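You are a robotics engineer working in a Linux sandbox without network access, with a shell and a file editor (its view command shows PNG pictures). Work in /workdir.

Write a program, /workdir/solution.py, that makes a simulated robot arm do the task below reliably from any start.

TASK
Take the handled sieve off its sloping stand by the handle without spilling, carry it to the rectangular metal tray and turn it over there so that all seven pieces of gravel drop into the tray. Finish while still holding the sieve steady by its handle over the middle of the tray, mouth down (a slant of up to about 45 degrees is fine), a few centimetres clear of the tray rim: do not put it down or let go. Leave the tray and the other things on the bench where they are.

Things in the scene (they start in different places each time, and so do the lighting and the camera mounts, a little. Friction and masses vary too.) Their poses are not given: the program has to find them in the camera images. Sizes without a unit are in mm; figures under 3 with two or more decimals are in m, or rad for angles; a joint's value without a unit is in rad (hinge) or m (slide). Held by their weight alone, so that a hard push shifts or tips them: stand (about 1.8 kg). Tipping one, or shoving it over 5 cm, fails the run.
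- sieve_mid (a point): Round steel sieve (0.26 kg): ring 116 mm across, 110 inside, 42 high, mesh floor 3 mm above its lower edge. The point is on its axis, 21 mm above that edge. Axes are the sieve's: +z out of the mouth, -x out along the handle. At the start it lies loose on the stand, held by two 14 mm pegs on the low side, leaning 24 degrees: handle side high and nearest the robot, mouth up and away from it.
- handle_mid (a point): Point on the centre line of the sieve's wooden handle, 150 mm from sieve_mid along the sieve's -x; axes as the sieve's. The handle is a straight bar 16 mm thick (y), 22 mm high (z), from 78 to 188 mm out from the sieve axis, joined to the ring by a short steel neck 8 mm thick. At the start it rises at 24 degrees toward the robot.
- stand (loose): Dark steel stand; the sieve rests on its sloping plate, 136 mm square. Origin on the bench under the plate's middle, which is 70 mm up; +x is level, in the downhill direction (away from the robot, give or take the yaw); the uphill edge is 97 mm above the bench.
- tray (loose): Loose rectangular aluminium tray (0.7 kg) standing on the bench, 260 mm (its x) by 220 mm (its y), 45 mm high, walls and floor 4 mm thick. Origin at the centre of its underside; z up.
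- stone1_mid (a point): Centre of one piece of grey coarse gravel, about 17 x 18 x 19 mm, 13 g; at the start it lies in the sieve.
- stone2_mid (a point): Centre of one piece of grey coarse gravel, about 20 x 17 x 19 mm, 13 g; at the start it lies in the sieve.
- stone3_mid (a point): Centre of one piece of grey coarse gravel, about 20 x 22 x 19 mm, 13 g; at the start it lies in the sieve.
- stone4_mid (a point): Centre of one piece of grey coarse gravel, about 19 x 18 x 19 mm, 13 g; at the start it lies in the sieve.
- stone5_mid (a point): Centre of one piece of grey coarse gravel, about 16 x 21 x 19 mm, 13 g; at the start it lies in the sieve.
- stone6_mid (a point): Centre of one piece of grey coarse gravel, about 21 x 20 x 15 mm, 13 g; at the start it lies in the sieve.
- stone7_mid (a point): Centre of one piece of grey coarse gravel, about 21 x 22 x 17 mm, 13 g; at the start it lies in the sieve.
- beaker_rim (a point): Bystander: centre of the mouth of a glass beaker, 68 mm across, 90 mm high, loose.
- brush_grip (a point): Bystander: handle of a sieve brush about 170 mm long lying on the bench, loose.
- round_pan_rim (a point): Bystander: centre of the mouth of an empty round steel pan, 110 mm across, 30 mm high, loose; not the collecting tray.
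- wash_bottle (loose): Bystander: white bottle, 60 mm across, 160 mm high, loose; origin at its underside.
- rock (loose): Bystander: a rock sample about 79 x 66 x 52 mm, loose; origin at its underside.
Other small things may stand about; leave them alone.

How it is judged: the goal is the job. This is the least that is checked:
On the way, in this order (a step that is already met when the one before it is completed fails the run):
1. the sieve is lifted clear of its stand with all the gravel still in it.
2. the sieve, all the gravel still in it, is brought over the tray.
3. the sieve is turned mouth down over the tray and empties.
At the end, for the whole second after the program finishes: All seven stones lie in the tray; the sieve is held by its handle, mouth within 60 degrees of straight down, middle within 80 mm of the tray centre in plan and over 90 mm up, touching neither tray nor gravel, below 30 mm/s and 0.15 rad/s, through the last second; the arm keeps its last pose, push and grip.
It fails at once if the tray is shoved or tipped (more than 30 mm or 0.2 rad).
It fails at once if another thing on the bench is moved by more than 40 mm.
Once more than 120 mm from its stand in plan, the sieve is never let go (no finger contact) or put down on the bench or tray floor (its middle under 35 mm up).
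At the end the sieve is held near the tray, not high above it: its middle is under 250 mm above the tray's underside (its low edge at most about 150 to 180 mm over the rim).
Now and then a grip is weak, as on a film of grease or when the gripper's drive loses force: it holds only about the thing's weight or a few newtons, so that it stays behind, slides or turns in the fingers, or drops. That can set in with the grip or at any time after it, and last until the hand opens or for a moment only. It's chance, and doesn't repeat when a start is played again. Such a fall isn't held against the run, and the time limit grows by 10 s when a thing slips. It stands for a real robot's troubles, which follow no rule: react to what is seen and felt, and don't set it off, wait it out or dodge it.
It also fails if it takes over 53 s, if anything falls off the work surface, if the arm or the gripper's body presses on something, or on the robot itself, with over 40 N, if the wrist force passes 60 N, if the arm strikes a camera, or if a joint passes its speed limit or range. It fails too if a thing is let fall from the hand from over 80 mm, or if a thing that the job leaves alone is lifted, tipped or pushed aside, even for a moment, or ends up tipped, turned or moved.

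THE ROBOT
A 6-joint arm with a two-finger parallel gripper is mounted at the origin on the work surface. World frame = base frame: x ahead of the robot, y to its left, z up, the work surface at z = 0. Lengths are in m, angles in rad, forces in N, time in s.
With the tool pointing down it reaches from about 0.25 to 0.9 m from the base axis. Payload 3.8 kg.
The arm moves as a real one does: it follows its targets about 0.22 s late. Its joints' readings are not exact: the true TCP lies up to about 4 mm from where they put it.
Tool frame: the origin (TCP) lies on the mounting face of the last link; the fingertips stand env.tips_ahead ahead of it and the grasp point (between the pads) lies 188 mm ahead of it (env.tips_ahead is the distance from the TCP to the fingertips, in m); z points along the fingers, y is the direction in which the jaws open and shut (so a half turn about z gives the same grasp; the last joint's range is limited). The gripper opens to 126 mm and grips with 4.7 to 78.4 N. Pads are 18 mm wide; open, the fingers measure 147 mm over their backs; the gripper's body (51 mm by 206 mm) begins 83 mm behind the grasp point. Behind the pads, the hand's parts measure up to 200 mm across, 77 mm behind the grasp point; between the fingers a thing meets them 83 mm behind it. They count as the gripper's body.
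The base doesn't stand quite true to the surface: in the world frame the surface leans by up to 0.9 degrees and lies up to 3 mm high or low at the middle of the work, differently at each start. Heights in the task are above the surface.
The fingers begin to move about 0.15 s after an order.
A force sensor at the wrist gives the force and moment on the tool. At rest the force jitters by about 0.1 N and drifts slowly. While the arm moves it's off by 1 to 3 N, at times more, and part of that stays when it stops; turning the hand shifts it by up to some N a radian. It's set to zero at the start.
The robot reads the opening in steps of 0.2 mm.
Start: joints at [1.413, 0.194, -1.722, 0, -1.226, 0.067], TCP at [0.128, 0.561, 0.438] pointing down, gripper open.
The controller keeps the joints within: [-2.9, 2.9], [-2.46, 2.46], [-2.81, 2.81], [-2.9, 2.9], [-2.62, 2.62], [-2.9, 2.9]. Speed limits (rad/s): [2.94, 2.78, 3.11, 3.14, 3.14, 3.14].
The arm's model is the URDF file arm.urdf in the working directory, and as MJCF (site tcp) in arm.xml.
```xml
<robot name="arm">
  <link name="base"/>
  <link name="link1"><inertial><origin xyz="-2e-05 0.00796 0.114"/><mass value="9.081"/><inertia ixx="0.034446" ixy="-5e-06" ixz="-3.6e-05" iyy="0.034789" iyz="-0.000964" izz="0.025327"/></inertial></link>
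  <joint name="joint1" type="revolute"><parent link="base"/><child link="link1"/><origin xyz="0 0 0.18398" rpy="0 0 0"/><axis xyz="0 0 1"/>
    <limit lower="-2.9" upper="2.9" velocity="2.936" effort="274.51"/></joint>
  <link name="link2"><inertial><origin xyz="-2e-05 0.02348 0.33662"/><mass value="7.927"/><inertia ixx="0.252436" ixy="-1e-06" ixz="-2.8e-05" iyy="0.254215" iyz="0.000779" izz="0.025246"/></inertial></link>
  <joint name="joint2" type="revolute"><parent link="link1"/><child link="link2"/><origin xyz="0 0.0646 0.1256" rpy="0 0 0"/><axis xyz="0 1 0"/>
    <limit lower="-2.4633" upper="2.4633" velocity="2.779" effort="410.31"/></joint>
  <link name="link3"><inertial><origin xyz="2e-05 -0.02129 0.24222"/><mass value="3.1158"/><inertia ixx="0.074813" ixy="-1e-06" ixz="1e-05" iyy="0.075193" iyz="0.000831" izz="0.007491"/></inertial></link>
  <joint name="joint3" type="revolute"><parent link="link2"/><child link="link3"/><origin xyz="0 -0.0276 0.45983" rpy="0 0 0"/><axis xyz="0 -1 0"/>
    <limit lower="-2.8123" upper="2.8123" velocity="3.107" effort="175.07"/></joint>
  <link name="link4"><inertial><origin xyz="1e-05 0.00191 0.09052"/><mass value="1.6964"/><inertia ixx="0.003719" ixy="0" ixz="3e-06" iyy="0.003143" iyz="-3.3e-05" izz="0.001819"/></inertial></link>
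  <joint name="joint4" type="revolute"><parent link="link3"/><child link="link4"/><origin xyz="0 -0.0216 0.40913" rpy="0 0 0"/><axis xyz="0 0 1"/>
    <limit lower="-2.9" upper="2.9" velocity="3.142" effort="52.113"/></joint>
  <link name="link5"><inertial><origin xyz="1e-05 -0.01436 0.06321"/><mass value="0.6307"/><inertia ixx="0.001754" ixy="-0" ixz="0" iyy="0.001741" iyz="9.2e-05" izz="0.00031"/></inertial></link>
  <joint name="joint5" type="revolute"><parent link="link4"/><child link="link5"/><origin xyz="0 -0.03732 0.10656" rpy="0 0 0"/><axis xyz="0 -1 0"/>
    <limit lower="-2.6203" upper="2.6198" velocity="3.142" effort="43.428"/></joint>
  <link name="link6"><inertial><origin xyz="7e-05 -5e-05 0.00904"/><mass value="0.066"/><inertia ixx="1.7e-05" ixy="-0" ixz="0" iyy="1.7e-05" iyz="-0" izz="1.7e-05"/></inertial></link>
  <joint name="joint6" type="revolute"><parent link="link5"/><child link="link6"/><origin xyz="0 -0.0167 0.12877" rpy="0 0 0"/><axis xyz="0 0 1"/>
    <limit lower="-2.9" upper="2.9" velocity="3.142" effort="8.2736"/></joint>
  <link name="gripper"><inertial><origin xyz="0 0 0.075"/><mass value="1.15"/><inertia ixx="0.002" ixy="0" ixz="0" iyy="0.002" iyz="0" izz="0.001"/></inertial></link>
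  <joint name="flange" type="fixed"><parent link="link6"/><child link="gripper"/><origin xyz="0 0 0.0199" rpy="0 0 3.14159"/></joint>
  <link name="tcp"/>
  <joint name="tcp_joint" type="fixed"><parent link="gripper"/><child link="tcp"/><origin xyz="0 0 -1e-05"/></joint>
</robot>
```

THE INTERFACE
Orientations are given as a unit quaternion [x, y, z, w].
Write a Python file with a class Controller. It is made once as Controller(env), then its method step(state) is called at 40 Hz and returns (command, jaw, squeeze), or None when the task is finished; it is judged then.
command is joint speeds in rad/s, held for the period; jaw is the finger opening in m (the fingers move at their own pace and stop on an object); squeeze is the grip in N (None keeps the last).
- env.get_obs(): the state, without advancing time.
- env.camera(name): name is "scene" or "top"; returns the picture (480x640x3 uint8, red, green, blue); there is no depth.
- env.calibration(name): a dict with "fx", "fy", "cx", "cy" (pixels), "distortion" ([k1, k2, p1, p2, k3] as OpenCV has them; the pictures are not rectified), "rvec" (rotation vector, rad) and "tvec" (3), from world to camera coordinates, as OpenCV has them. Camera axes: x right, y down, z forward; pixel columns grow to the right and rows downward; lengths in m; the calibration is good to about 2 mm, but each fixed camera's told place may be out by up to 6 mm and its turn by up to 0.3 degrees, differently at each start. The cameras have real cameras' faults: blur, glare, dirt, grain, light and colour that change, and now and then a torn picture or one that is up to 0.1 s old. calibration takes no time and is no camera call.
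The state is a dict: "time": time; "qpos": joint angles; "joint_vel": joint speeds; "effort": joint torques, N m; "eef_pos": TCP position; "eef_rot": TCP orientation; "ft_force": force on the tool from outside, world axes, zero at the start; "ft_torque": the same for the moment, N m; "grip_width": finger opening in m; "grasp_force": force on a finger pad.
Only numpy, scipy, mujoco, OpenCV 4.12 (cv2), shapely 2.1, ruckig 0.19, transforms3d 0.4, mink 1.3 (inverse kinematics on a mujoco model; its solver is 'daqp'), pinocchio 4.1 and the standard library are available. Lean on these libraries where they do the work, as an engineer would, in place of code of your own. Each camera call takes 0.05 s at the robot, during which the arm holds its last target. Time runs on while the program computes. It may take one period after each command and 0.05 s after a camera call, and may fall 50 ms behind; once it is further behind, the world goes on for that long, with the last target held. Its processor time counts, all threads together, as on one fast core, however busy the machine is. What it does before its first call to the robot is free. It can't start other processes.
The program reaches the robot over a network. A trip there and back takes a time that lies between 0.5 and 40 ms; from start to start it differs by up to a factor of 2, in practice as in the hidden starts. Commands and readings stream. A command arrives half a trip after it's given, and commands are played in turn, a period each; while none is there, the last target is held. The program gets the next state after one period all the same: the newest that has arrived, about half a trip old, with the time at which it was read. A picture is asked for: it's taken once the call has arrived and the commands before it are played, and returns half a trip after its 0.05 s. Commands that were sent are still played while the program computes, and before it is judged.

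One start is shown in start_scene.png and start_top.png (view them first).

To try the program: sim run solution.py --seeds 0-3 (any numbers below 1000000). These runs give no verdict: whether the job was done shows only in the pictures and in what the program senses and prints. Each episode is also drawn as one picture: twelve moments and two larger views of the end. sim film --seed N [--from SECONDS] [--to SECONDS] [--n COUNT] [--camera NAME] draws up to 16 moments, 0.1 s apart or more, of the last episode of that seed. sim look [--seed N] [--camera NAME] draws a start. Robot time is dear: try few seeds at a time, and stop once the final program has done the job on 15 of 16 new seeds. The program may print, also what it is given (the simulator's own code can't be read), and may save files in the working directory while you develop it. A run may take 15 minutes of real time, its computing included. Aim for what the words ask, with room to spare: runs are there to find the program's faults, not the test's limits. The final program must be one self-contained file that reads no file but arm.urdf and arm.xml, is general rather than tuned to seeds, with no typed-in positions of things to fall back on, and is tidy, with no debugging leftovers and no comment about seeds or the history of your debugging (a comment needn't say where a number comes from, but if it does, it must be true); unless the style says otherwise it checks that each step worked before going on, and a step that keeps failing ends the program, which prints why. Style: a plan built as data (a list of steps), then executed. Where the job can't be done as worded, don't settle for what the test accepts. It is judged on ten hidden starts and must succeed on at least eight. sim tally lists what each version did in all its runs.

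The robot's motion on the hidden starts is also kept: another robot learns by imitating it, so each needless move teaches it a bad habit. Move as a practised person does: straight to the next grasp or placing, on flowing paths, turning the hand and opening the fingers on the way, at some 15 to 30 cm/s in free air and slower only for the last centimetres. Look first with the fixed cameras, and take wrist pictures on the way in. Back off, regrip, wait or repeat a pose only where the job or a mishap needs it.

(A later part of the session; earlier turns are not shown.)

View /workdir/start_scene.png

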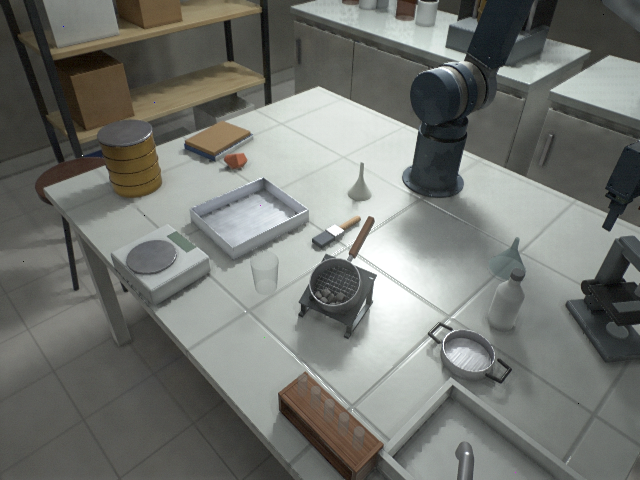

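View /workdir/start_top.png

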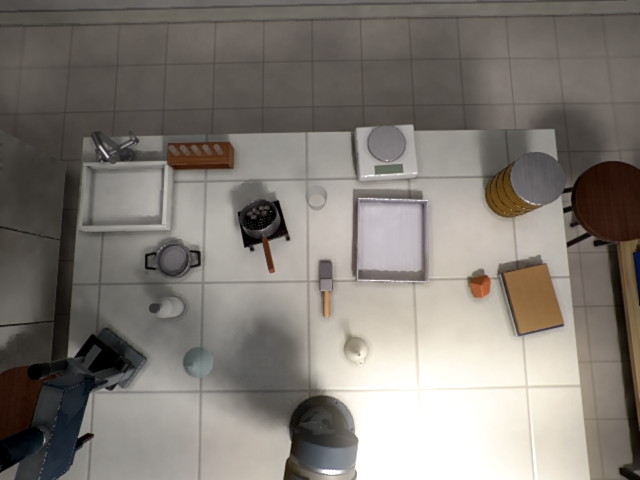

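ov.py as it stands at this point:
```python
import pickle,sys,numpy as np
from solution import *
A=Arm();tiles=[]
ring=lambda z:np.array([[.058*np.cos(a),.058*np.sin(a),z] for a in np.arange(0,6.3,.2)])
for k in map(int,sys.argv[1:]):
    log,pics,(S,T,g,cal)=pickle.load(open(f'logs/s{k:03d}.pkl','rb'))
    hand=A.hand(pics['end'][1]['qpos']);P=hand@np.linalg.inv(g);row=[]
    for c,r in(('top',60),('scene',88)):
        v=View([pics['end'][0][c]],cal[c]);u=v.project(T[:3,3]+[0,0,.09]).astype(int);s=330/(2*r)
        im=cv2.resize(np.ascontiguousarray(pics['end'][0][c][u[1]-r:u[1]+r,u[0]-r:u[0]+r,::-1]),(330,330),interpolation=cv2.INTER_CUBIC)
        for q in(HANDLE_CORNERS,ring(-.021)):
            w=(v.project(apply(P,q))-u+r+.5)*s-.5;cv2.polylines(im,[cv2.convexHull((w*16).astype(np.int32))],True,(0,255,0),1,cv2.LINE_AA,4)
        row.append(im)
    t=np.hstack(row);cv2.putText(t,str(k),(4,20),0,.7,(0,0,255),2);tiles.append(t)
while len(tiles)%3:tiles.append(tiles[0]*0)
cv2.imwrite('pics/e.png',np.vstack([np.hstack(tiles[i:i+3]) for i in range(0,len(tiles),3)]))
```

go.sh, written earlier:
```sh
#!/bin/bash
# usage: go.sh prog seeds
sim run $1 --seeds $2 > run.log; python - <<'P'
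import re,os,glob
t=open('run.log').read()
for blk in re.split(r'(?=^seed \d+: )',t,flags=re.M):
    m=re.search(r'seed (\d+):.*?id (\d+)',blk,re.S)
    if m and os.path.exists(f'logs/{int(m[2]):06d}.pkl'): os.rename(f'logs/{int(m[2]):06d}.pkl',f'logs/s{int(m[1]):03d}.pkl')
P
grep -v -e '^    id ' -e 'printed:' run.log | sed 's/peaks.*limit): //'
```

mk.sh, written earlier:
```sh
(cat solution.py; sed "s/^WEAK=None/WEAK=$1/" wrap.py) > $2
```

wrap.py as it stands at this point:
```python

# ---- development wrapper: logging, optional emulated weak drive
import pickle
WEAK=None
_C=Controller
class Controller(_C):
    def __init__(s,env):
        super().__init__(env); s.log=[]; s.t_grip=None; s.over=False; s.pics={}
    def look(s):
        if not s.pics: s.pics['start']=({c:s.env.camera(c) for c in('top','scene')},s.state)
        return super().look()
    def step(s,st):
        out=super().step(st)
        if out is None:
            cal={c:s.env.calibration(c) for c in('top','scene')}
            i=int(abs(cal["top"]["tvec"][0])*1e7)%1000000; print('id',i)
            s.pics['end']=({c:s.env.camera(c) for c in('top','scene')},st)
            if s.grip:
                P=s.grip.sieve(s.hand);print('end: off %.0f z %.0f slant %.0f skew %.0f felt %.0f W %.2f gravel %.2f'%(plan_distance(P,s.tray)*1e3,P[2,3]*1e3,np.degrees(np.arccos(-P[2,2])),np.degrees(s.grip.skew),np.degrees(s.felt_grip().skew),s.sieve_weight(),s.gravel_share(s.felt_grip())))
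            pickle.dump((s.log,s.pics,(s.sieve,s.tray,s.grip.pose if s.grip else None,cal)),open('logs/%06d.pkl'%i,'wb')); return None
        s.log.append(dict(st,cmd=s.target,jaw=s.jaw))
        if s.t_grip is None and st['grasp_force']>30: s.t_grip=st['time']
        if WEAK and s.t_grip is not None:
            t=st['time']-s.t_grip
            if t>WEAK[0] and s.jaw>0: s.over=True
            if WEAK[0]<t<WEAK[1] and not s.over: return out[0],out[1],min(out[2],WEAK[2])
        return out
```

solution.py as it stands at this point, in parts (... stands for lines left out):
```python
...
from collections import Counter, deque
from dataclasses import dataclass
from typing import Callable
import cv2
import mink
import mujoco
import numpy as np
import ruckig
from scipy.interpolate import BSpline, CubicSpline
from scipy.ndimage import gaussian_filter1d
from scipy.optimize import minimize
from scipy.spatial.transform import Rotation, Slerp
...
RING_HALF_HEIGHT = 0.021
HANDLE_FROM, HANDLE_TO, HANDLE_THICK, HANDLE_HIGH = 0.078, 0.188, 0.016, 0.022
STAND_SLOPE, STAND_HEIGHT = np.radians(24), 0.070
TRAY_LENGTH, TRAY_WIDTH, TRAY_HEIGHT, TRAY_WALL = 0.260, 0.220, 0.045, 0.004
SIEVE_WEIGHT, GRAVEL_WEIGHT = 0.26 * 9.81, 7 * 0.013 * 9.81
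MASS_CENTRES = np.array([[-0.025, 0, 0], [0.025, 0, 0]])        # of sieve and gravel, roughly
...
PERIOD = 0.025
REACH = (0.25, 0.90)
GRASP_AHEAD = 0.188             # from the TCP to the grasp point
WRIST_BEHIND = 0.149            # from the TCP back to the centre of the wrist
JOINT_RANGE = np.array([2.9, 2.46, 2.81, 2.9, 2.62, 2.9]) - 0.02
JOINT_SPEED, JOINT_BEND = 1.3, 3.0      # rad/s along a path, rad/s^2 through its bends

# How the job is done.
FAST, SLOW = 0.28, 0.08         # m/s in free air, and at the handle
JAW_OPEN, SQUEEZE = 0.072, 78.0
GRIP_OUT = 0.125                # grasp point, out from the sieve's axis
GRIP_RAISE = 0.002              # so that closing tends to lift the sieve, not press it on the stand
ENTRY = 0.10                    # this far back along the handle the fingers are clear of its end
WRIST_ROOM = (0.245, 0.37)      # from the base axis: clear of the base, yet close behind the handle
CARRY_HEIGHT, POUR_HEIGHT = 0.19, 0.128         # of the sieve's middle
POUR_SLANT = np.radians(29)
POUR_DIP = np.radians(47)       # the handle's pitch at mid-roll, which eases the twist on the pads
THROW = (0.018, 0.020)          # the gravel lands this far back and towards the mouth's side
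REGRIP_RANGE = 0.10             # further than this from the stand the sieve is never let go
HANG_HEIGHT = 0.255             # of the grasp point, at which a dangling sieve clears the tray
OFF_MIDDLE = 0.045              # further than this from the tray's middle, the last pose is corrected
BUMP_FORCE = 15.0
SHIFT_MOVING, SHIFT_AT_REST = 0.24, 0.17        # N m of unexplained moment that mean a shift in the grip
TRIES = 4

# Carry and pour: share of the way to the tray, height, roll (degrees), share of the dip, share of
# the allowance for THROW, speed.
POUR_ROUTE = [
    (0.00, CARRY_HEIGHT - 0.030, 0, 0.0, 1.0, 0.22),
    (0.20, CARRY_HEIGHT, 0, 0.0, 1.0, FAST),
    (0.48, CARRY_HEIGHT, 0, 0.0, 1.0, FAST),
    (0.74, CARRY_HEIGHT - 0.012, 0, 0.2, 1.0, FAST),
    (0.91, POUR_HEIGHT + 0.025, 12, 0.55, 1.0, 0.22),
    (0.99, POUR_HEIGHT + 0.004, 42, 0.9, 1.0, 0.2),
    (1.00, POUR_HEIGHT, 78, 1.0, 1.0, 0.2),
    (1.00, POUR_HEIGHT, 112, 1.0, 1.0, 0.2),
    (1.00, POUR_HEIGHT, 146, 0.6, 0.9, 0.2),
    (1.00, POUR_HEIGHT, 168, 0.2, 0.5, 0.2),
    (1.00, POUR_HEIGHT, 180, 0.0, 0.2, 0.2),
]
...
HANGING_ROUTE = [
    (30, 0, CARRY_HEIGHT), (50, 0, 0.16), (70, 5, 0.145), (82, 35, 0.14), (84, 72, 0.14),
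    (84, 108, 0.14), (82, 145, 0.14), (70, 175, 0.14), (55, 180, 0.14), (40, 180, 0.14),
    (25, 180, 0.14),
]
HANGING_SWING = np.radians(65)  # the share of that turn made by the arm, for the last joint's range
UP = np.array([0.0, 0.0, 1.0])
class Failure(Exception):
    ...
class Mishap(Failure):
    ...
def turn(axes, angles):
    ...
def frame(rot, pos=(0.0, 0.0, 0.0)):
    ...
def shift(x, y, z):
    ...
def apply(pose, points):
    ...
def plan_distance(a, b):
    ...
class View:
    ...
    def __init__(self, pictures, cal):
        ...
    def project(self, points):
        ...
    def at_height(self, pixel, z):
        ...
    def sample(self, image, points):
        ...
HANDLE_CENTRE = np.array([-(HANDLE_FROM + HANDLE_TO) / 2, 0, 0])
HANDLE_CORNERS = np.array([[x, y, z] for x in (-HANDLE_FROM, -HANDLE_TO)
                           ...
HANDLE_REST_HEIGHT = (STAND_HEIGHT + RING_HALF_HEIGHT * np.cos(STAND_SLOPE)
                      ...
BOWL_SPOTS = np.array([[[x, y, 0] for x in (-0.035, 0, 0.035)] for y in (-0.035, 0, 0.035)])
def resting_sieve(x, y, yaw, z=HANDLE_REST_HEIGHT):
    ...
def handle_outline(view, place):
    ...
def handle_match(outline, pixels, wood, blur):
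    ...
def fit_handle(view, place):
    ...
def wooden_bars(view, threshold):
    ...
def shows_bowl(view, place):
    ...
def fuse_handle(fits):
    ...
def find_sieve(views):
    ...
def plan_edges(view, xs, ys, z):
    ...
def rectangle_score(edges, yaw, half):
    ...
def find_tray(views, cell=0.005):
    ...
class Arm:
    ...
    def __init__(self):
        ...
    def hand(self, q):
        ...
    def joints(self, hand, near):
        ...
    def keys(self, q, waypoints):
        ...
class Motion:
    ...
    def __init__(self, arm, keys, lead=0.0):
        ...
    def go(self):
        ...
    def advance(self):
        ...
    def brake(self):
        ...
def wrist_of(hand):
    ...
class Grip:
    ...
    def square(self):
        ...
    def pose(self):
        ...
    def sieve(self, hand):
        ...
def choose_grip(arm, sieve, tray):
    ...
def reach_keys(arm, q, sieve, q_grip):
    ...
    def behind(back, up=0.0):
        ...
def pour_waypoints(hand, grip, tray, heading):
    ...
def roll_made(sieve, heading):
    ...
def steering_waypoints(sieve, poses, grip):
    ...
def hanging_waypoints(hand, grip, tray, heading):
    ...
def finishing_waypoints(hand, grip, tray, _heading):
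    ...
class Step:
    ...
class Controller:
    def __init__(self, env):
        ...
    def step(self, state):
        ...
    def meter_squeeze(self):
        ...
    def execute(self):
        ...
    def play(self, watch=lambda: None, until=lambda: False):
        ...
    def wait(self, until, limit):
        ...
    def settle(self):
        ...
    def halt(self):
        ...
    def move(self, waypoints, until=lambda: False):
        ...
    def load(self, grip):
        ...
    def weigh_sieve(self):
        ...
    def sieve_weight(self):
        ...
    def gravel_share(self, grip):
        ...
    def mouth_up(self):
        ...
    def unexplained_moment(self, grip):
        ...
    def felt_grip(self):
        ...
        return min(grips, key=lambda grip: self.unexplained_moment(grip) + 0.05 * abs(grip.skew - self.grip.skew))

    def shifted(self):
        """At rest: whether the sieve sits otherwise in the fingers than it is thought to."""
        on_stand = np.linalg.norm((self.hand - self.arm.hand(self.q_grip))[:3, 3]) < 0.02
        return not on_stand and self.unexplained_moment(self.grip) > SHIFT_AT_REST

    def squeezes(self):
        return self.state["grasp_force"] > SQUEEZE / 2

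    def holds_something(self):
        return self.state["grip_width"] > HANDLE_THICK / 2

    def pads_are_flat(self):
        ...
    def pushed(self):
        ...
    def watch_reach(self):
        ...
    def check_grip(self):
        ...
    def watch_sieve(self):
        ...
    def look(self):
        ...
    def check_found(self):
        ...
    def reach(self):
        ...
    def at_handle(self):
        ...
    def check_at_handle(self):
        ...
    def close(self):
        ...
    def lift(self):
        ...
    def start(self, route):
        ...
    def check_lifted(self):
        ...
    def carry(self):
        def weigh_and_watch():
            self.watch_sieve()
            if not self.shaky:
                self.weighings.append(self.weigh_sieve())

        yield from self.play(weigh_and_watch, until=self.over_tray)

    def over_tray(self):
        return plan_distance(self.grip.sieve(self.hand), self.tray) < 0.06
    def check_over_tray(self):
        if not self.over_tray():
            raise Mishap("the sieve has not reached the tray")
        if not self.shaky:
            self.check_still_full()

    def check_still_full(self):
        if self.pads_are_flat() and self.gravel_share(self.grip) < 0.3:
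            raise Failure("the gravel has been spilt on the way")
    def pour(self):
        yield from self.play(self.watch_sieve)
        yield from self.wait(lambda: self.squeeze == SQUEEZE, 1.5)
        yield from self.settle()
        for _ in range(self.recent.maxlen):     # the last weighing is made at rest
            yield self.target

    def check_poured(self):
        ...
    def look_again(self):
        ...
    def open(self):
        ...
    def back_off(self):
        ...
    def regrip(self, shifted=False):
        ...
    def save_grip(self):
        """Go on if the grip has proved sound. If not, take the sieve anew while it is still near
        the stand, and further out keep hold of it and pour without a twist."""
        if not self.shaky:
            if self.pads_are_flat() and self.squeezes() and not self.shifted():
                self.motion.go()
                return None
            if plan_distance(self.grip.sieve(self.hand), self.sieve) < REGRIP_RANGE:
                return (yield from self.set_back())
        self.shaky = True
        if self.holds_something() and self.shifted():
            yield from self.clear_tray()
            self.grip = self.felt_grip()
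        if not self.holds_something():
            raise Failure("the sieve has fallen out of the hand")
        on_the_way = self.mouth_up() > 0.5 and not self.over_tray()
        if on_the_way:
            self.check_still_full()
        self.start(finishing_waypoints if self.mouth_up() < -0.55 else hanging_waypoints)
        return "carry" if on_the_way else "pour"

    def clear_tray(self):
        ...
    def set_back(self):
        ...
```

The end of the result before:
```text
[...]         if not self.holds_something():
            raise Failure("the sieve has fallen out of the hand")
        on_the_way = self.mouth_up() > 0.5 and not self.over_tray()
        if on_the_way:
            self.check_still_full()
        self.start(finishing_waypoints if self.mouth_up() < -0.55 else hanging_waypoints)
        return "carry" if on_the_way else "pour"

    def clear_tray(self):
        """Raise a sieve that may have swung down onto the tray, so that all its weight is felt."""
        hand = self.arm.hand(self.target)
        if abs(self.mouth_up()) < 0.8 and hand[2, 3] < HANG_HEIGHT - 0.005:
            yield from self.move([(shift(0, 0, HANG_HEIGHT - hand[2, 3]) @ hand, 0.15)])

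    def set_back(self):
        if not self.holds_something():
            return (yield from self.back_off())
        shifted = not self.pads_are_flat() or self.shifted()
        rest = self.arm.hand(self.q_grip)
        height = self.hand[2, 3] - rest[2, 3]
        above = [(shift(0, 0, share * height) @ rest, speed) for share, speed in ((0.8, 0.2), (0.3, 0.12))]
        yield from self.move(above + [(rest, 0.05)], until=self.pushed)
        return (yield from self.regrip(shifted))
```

```bash
cd /workdir; python - <<'E'
s=open('solution.py').read()
def rep(a,b):
    global s
    assert s.count(a)==1,a
    s=s.replace(a,b)
rep('''        if not self.shaky:
            self.check_still_full()

    def check_still_full(self):
        if self.pads_are_flat() and self.gravel_share(self.grip) < 0.3:
            raise Failure("the gravel has been spilt on the way")
''','''        if not self.shaky and self.spilt():
            raise Mishap("the sieve seems lighter than it was")
''')
rep('''    def squeezes(self):''','''    def spilt(self):
        return self.mouth_up() > 0.5 and self.pads_are_flat() and self.gravel_share(self.grip) < 0.3

    def squeezes(self):''')
rep('''        on_the_way = self.mouth_up() > 0.5 and not self.over_tray()
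        if on_the_way:
            self.check_still_full()
''','''        if self.spilt():
            raise Failure("the gravel has been spilt on the way")
''')
rep('"carry" if on_the_way else "pour"','"carry" if self.mouth_up() > 0.5 and not self.over_tray() else "pour"')
rep('''        for _ in range(self.recent.maxlen):     # the last weighing is made at rest
''','''        for _ in range(round(COME_TO_REST / PERIOD)):
''')
rep("BUMP_FORCE = 15.0\n","COME_TO_REST = 0.4              # s for arm and gravel to become still before the last weighing\nBUMP_FORCE = 15.0\n")
rep("GRIP_RAISE = 0.002","GRIP_RAISE = 0.003")
open('solution.py','w').write(s)
w=open('wrap.py').read()
w=w.replace("        if out is None:\n","""        if out is None and len(s.after)<40:
            s.after.append(st); return np.zeros(6),s.jaw,s.squeeze
        if out is None:
            J=[(s.arm.hand(l['qpos']+1e-3*l['joint_vel']),s.arm.hand(l['qpos'])) for l in s.after];p=np.array([0,0,.13])
            print('last second: max mm/s %.0f rad/s %.3f'%(max(np.linalg.norm(apply(a,p)-apply(b,p))*1e6 for a,b in J),max(Rotation.from_matrix(a[:3,:3]@b[:3,:3].T).magnitude()*1e3 for a,b in J)),'worst residual %.3f least share %.2f'%(s.res,s.sh))
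""").replace("s.pics={}\n","s.pics={}; s.after=[]; s.res=0; s.sh=9\n    def watch_sieve(s):\n        s.res=max(s.res,s.unexplained_moment(s.grip)); super().watch_sieve()\n    def check_over_tray(s):\n        s.sh=s.gravel_share(s.grip); super().check_over_tray()\n",1)
open('wrap.py','w').write(w)
E
sh mk.sh None dev.py; ./go.sh dev.py 50-53; python ov.py 50 51 52 53
```

View /workdir/pics/e.png

```text
seed 50: ran (13.28 s, 0.24 s of it while the program computed)
  {'wrist_N': 5.0, 'joint_speed': 0.42}
    done: the emptied sieve is held mouth down over the tray
    last second: max mm/s 5 rad/s 0.007 worst residual 0.055 least share 1.17
    end: off 5 z 129 slant 29 skew -20 felt -24 W 2.86 gravel 0.10
seed 51: ran (14.3 s, 0.26 s of it while the program computed)
  {'wrist_N': 4.75, 'joint_speed': 0.41}
    done: the emptied sieve is held mouth down over the tray
    last second: max mm/s 4 rad/s 0.008 worst residual 0.089 least share 1.03
    end: off 5 z 129 slant 29 skew 10 felt 18 W 3.32 gravel 0.14
seed 52: ran (14.01 s, 0.2 s of it while the program computed)
  {'wrist_N': 5.44, 'joint_speed': 0.41}
    done: the emptied sieve is held mouth down over the tray
    last second: max mm/s 5 rad/s 0.010 worst residual 0.068 least share 1.04
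    end: off 5 z 129 slant 29 skew 30 felt 36 W 2.52 gravel 0.11
seed 53: ran (14.82 s, 0.25 s of it while the program computed)
  {'wrist_N': 16.64, 'joint_speed': 0.41}
    done: the emptied sieve is held mouth down over the tray
    last second: max mm/s 5 rad/s 0.011 worst residual 0.099 least share 1.04
    end: off 5 z 129 slant 29 skew -2 felt 6 W 3.56 gravel 0.10
seed 50 drawn, picture: /workdir/pics/film_58_50.png
seed 51 drawn, picture: /workdir/pics/film_58_51.png
seed 52 drawn, picture: /workdir/pics/film_58_52.png
seed 53 drawn, picture: /workdir/pics/film_58_53.png
4 run
```

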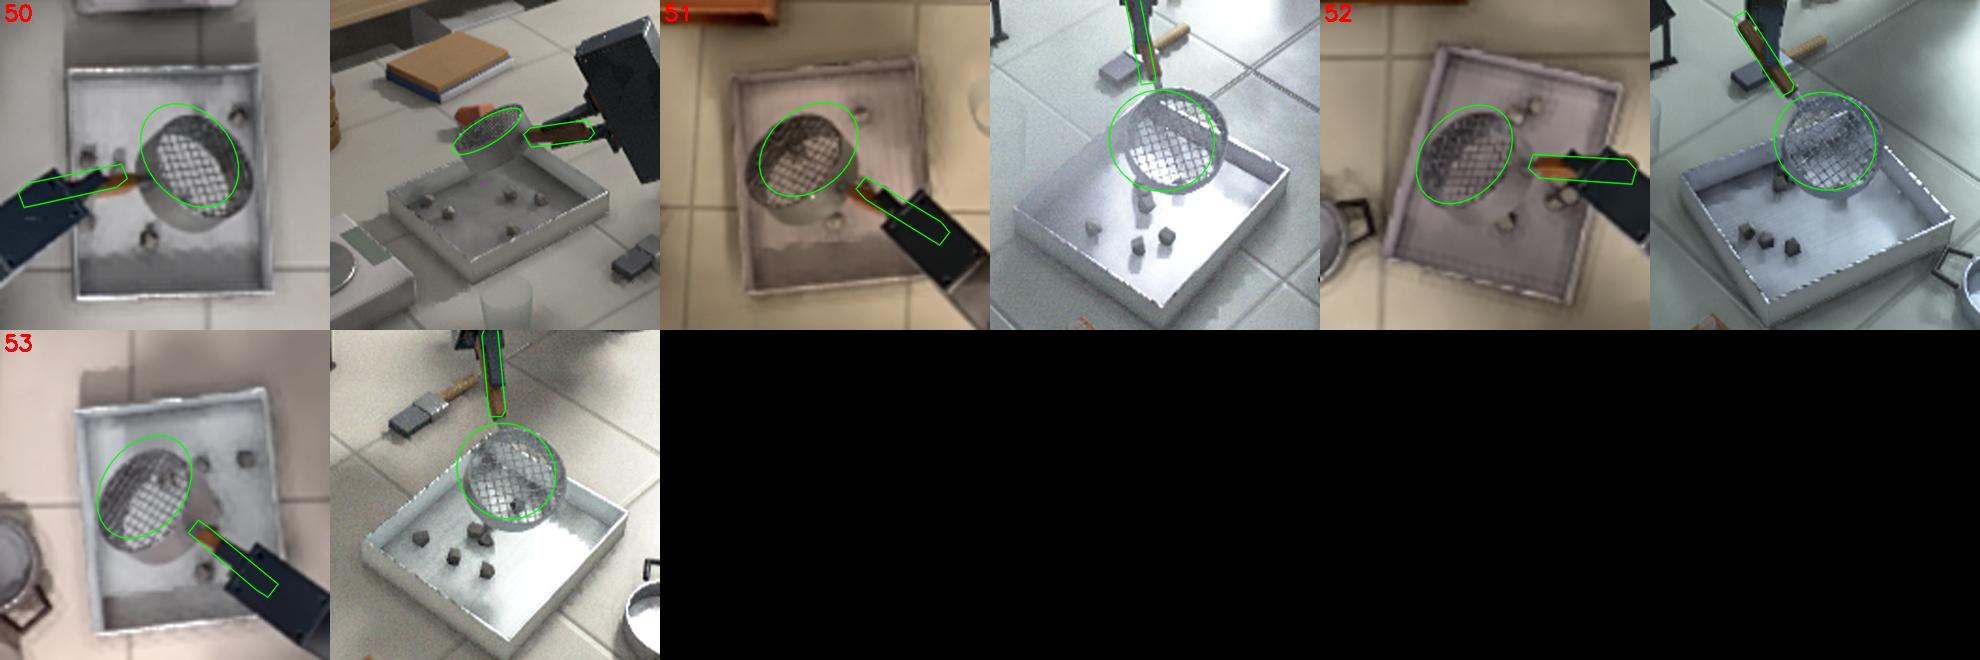

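```bash
cd /workdir; python - <<'E'
import pickle,numpy as np
np.set_printoptions(precision=1,suppress=True)
log,pics,(S,T,g,cal)=pickle.load(open('logs/s053.pkl','rb'))
for l in log:
    if np.linalg.norm(l['ft_force'])>7: print('%.2f w %.1f'%(l['time'],l['grip_width']*1e3),'F sieve frame',S[:3,:3].T@l['ft_force'],l['ft_torque'])
E
python - <<'E'
import pickle,numpy as np,cv2
from solution import *
log,pics,(S,T,g,cal)=pickle.load(open('/workdir/logs/s053.pkl','rb'))
cv2.imwrite('/workdir/pics/z.png',np.vstack([np.hstack([cv2.resize(pics[k][0][c][120:340,160:480,::-1],None,fx=2.5,fy=2.5,interpolation=cv2.INTER_CUBIC) for k in('start','end')]) for c in('top','scene')]))
E
```

View /workdir/pics/z.png

```text
6.53 w 21.9 F sieve frame [-11.2  -0.4  11.8] [ 0.7 -1.8  0.2]
6.56 w 21.6 F sieve frame [-10.    3.1  13.8] [ 1.2 -2.   1.1]
6.58 w 21.6 F sieve frame [-10.6   3.5  11.8] [ 1.2 -1.5  1.3]
6.61 w 21.6 F sieve frame [-12.7   3.4  11.7] [ 1.1 -1.5  1.1]
6.63 w 21.6 F sieve frame [-11.3   2.7  11.4] [ 1.1 -1.4  1.1]
6.66 w 21.6 F sieve frame [-11.7   2.8  11.5] [ 1.1 -1.4  1. ]
6.68 w 21.6 F sieve frame [-11.6   2.7  11.5] [ 1.  -1.4  1. ]
6.71 w 21.6 F sieve frame [-11.7   2.8  11.5] [ 1.1 -1.4  1.1]
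6.73 w 21.6 F sieve frame [-11.8   2.6  11.4] [ 1.1 -1.4  1. ]
6.76 w 21.6 F sieve frame [-11.8   2.6  11.4] [ 1.  -1.5  1. ]
6.78 w 21.6 F sieve frame [-11.7   2.7  11.5] [ 1.1 -1.4  1. ]
6.81 w 21.6 F sieve frame [-11.9   2.7  11.6] [ 1.  -1.5  1. ]
6.83 w 21.6 F sieve frame [-11.7   2.8  11.5] [ 1.1 -1.4  1. ]
6.86 w 21.6 F sieve frame [-11.7   2.8  11.3] [ 1.  -1.4  1.1]
6.88 w 21.6 F sieve frame [-12.    2.7  11.3] [ 1.  -1.4  1.1]
6.91 w 21.6 F sieve frame [-10.8   2.4  10.5] [ 0.9 -1.3  1.1]
6.93 w 21.6 F sieve frame [-5.3  2.   6.3] [ 0.6 -0.4  1.1]
```

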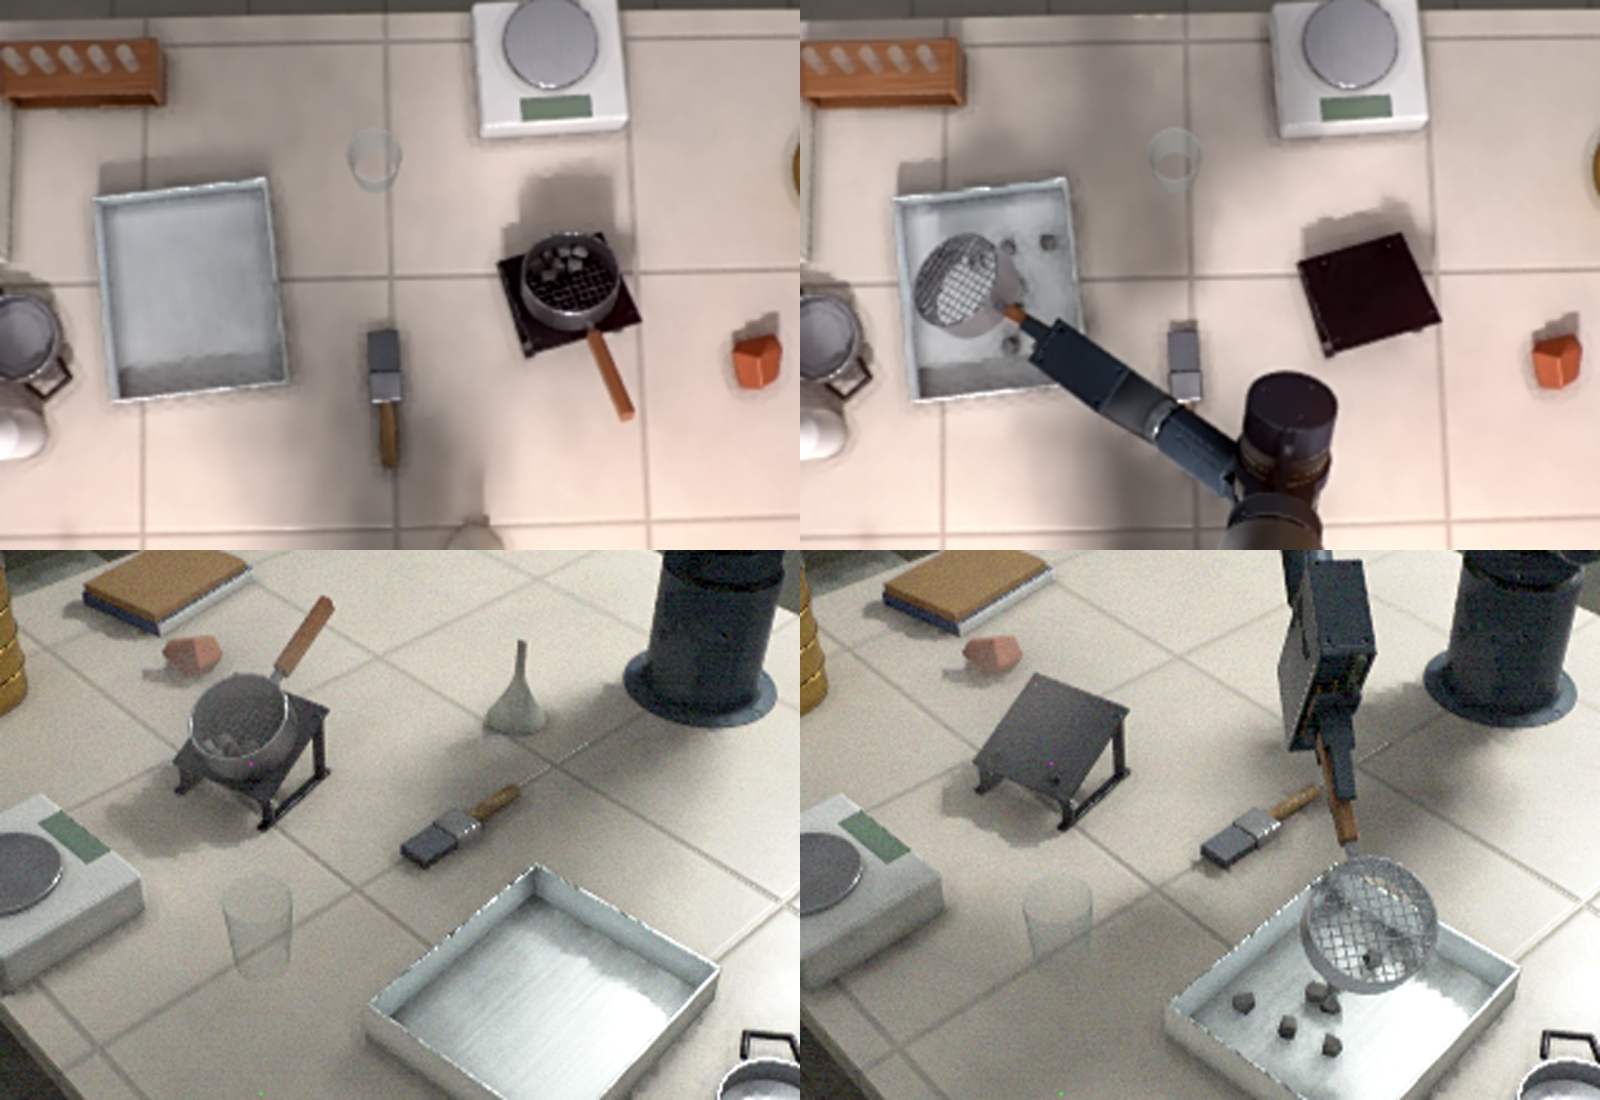

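```bash
cd /workdir; cat > crop.py <<'E'
import sys,glob,os,cv2,numpy as np
T=[]
for k in sys.argv[1:]:
    im=cv2.imread(max(glob.glob(f'pics/film_*_{k}.png'),key=os.path.getmtime))[675:]
    t=np.hstack([cv2.resize(im[115:340,130:480],None,fx=1.5,fy=1.5,interpolation=cv2.INTER_CUBIC),cv2.resize(im[125:375,720:1050],(446,338),interpolation=cv2.INTER_CUBIC)][:2]);cv2.putText(t,k,(4,22),0,.8,(0,0,255),2);T.append(t)
cv2.imwrite('pics/e.png',np.vstack([np.hstack(T[i:i+2]) for i in range(0,len(T),2)]))
E
sim run solution.py --seeds 100-107 | grep -v -e drawn -e printed: | sed 's/peaks.*limit): //'; python crop.py $(seq 100 107)
```

View /workdir/pics/e.png

```text
seed 100: ran (11.9 s, 0.26 s of it while the program computed)
  {'wrist_N': 4.56, 'joint_speed': 0.41}
    done: the emptied sieve is held mouth down over the tray
seed 101: ran (13.17 s, 0.25 s of it while the program computed)
  {'wrist_N': 4.72, 'joint_speed': 0.41}
    done: the emptied sieve is held mouth down over the tray
seed 102: ran (12.57 s, 0.25 s of it while the program computed)
  {'wrist_N': 5.67, 'joint_speed': 0.41}
    7.2 s, pour: the grip is weak
    done: the emptied sieve is held mouth down over the tray
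seed 103: ran (14.24 s, 0.93 s of it while the program computed)
  {'wrist_N': 5.03, 'joint_speed': 0.41}
    done: the emptied sieve is held mouth down over the tray
seed 104: ran (11.62 s, 0.24 s of it while the program computed)
  {'wrist_N': 5.08, 'joint_speed': 0.41}
    done: the emptied sieve is held mouth down over the tray
seed 105: ran (12.01 s, 0.24 s of it while the program computed)
  {'wrist_N': 6.53, 'joint_speed': 0.41}
    done: the emptied sieve is held mouth down over the tray
seed 106: ran (13.37 s, 0.23 s of it while the program computed)
  {'wrist_N': 6.09, 'joint_speed': 0.41}
    done: the emptied sieve is held mouth down over the tray
seed 107: ran (11.91 s, 0.23 s of it while the program computed)
  {'wrist_N': 4.96, 'joint_speed': 0.42}
    done: the emptied sieve is held mouth down over the tray
8 run
```

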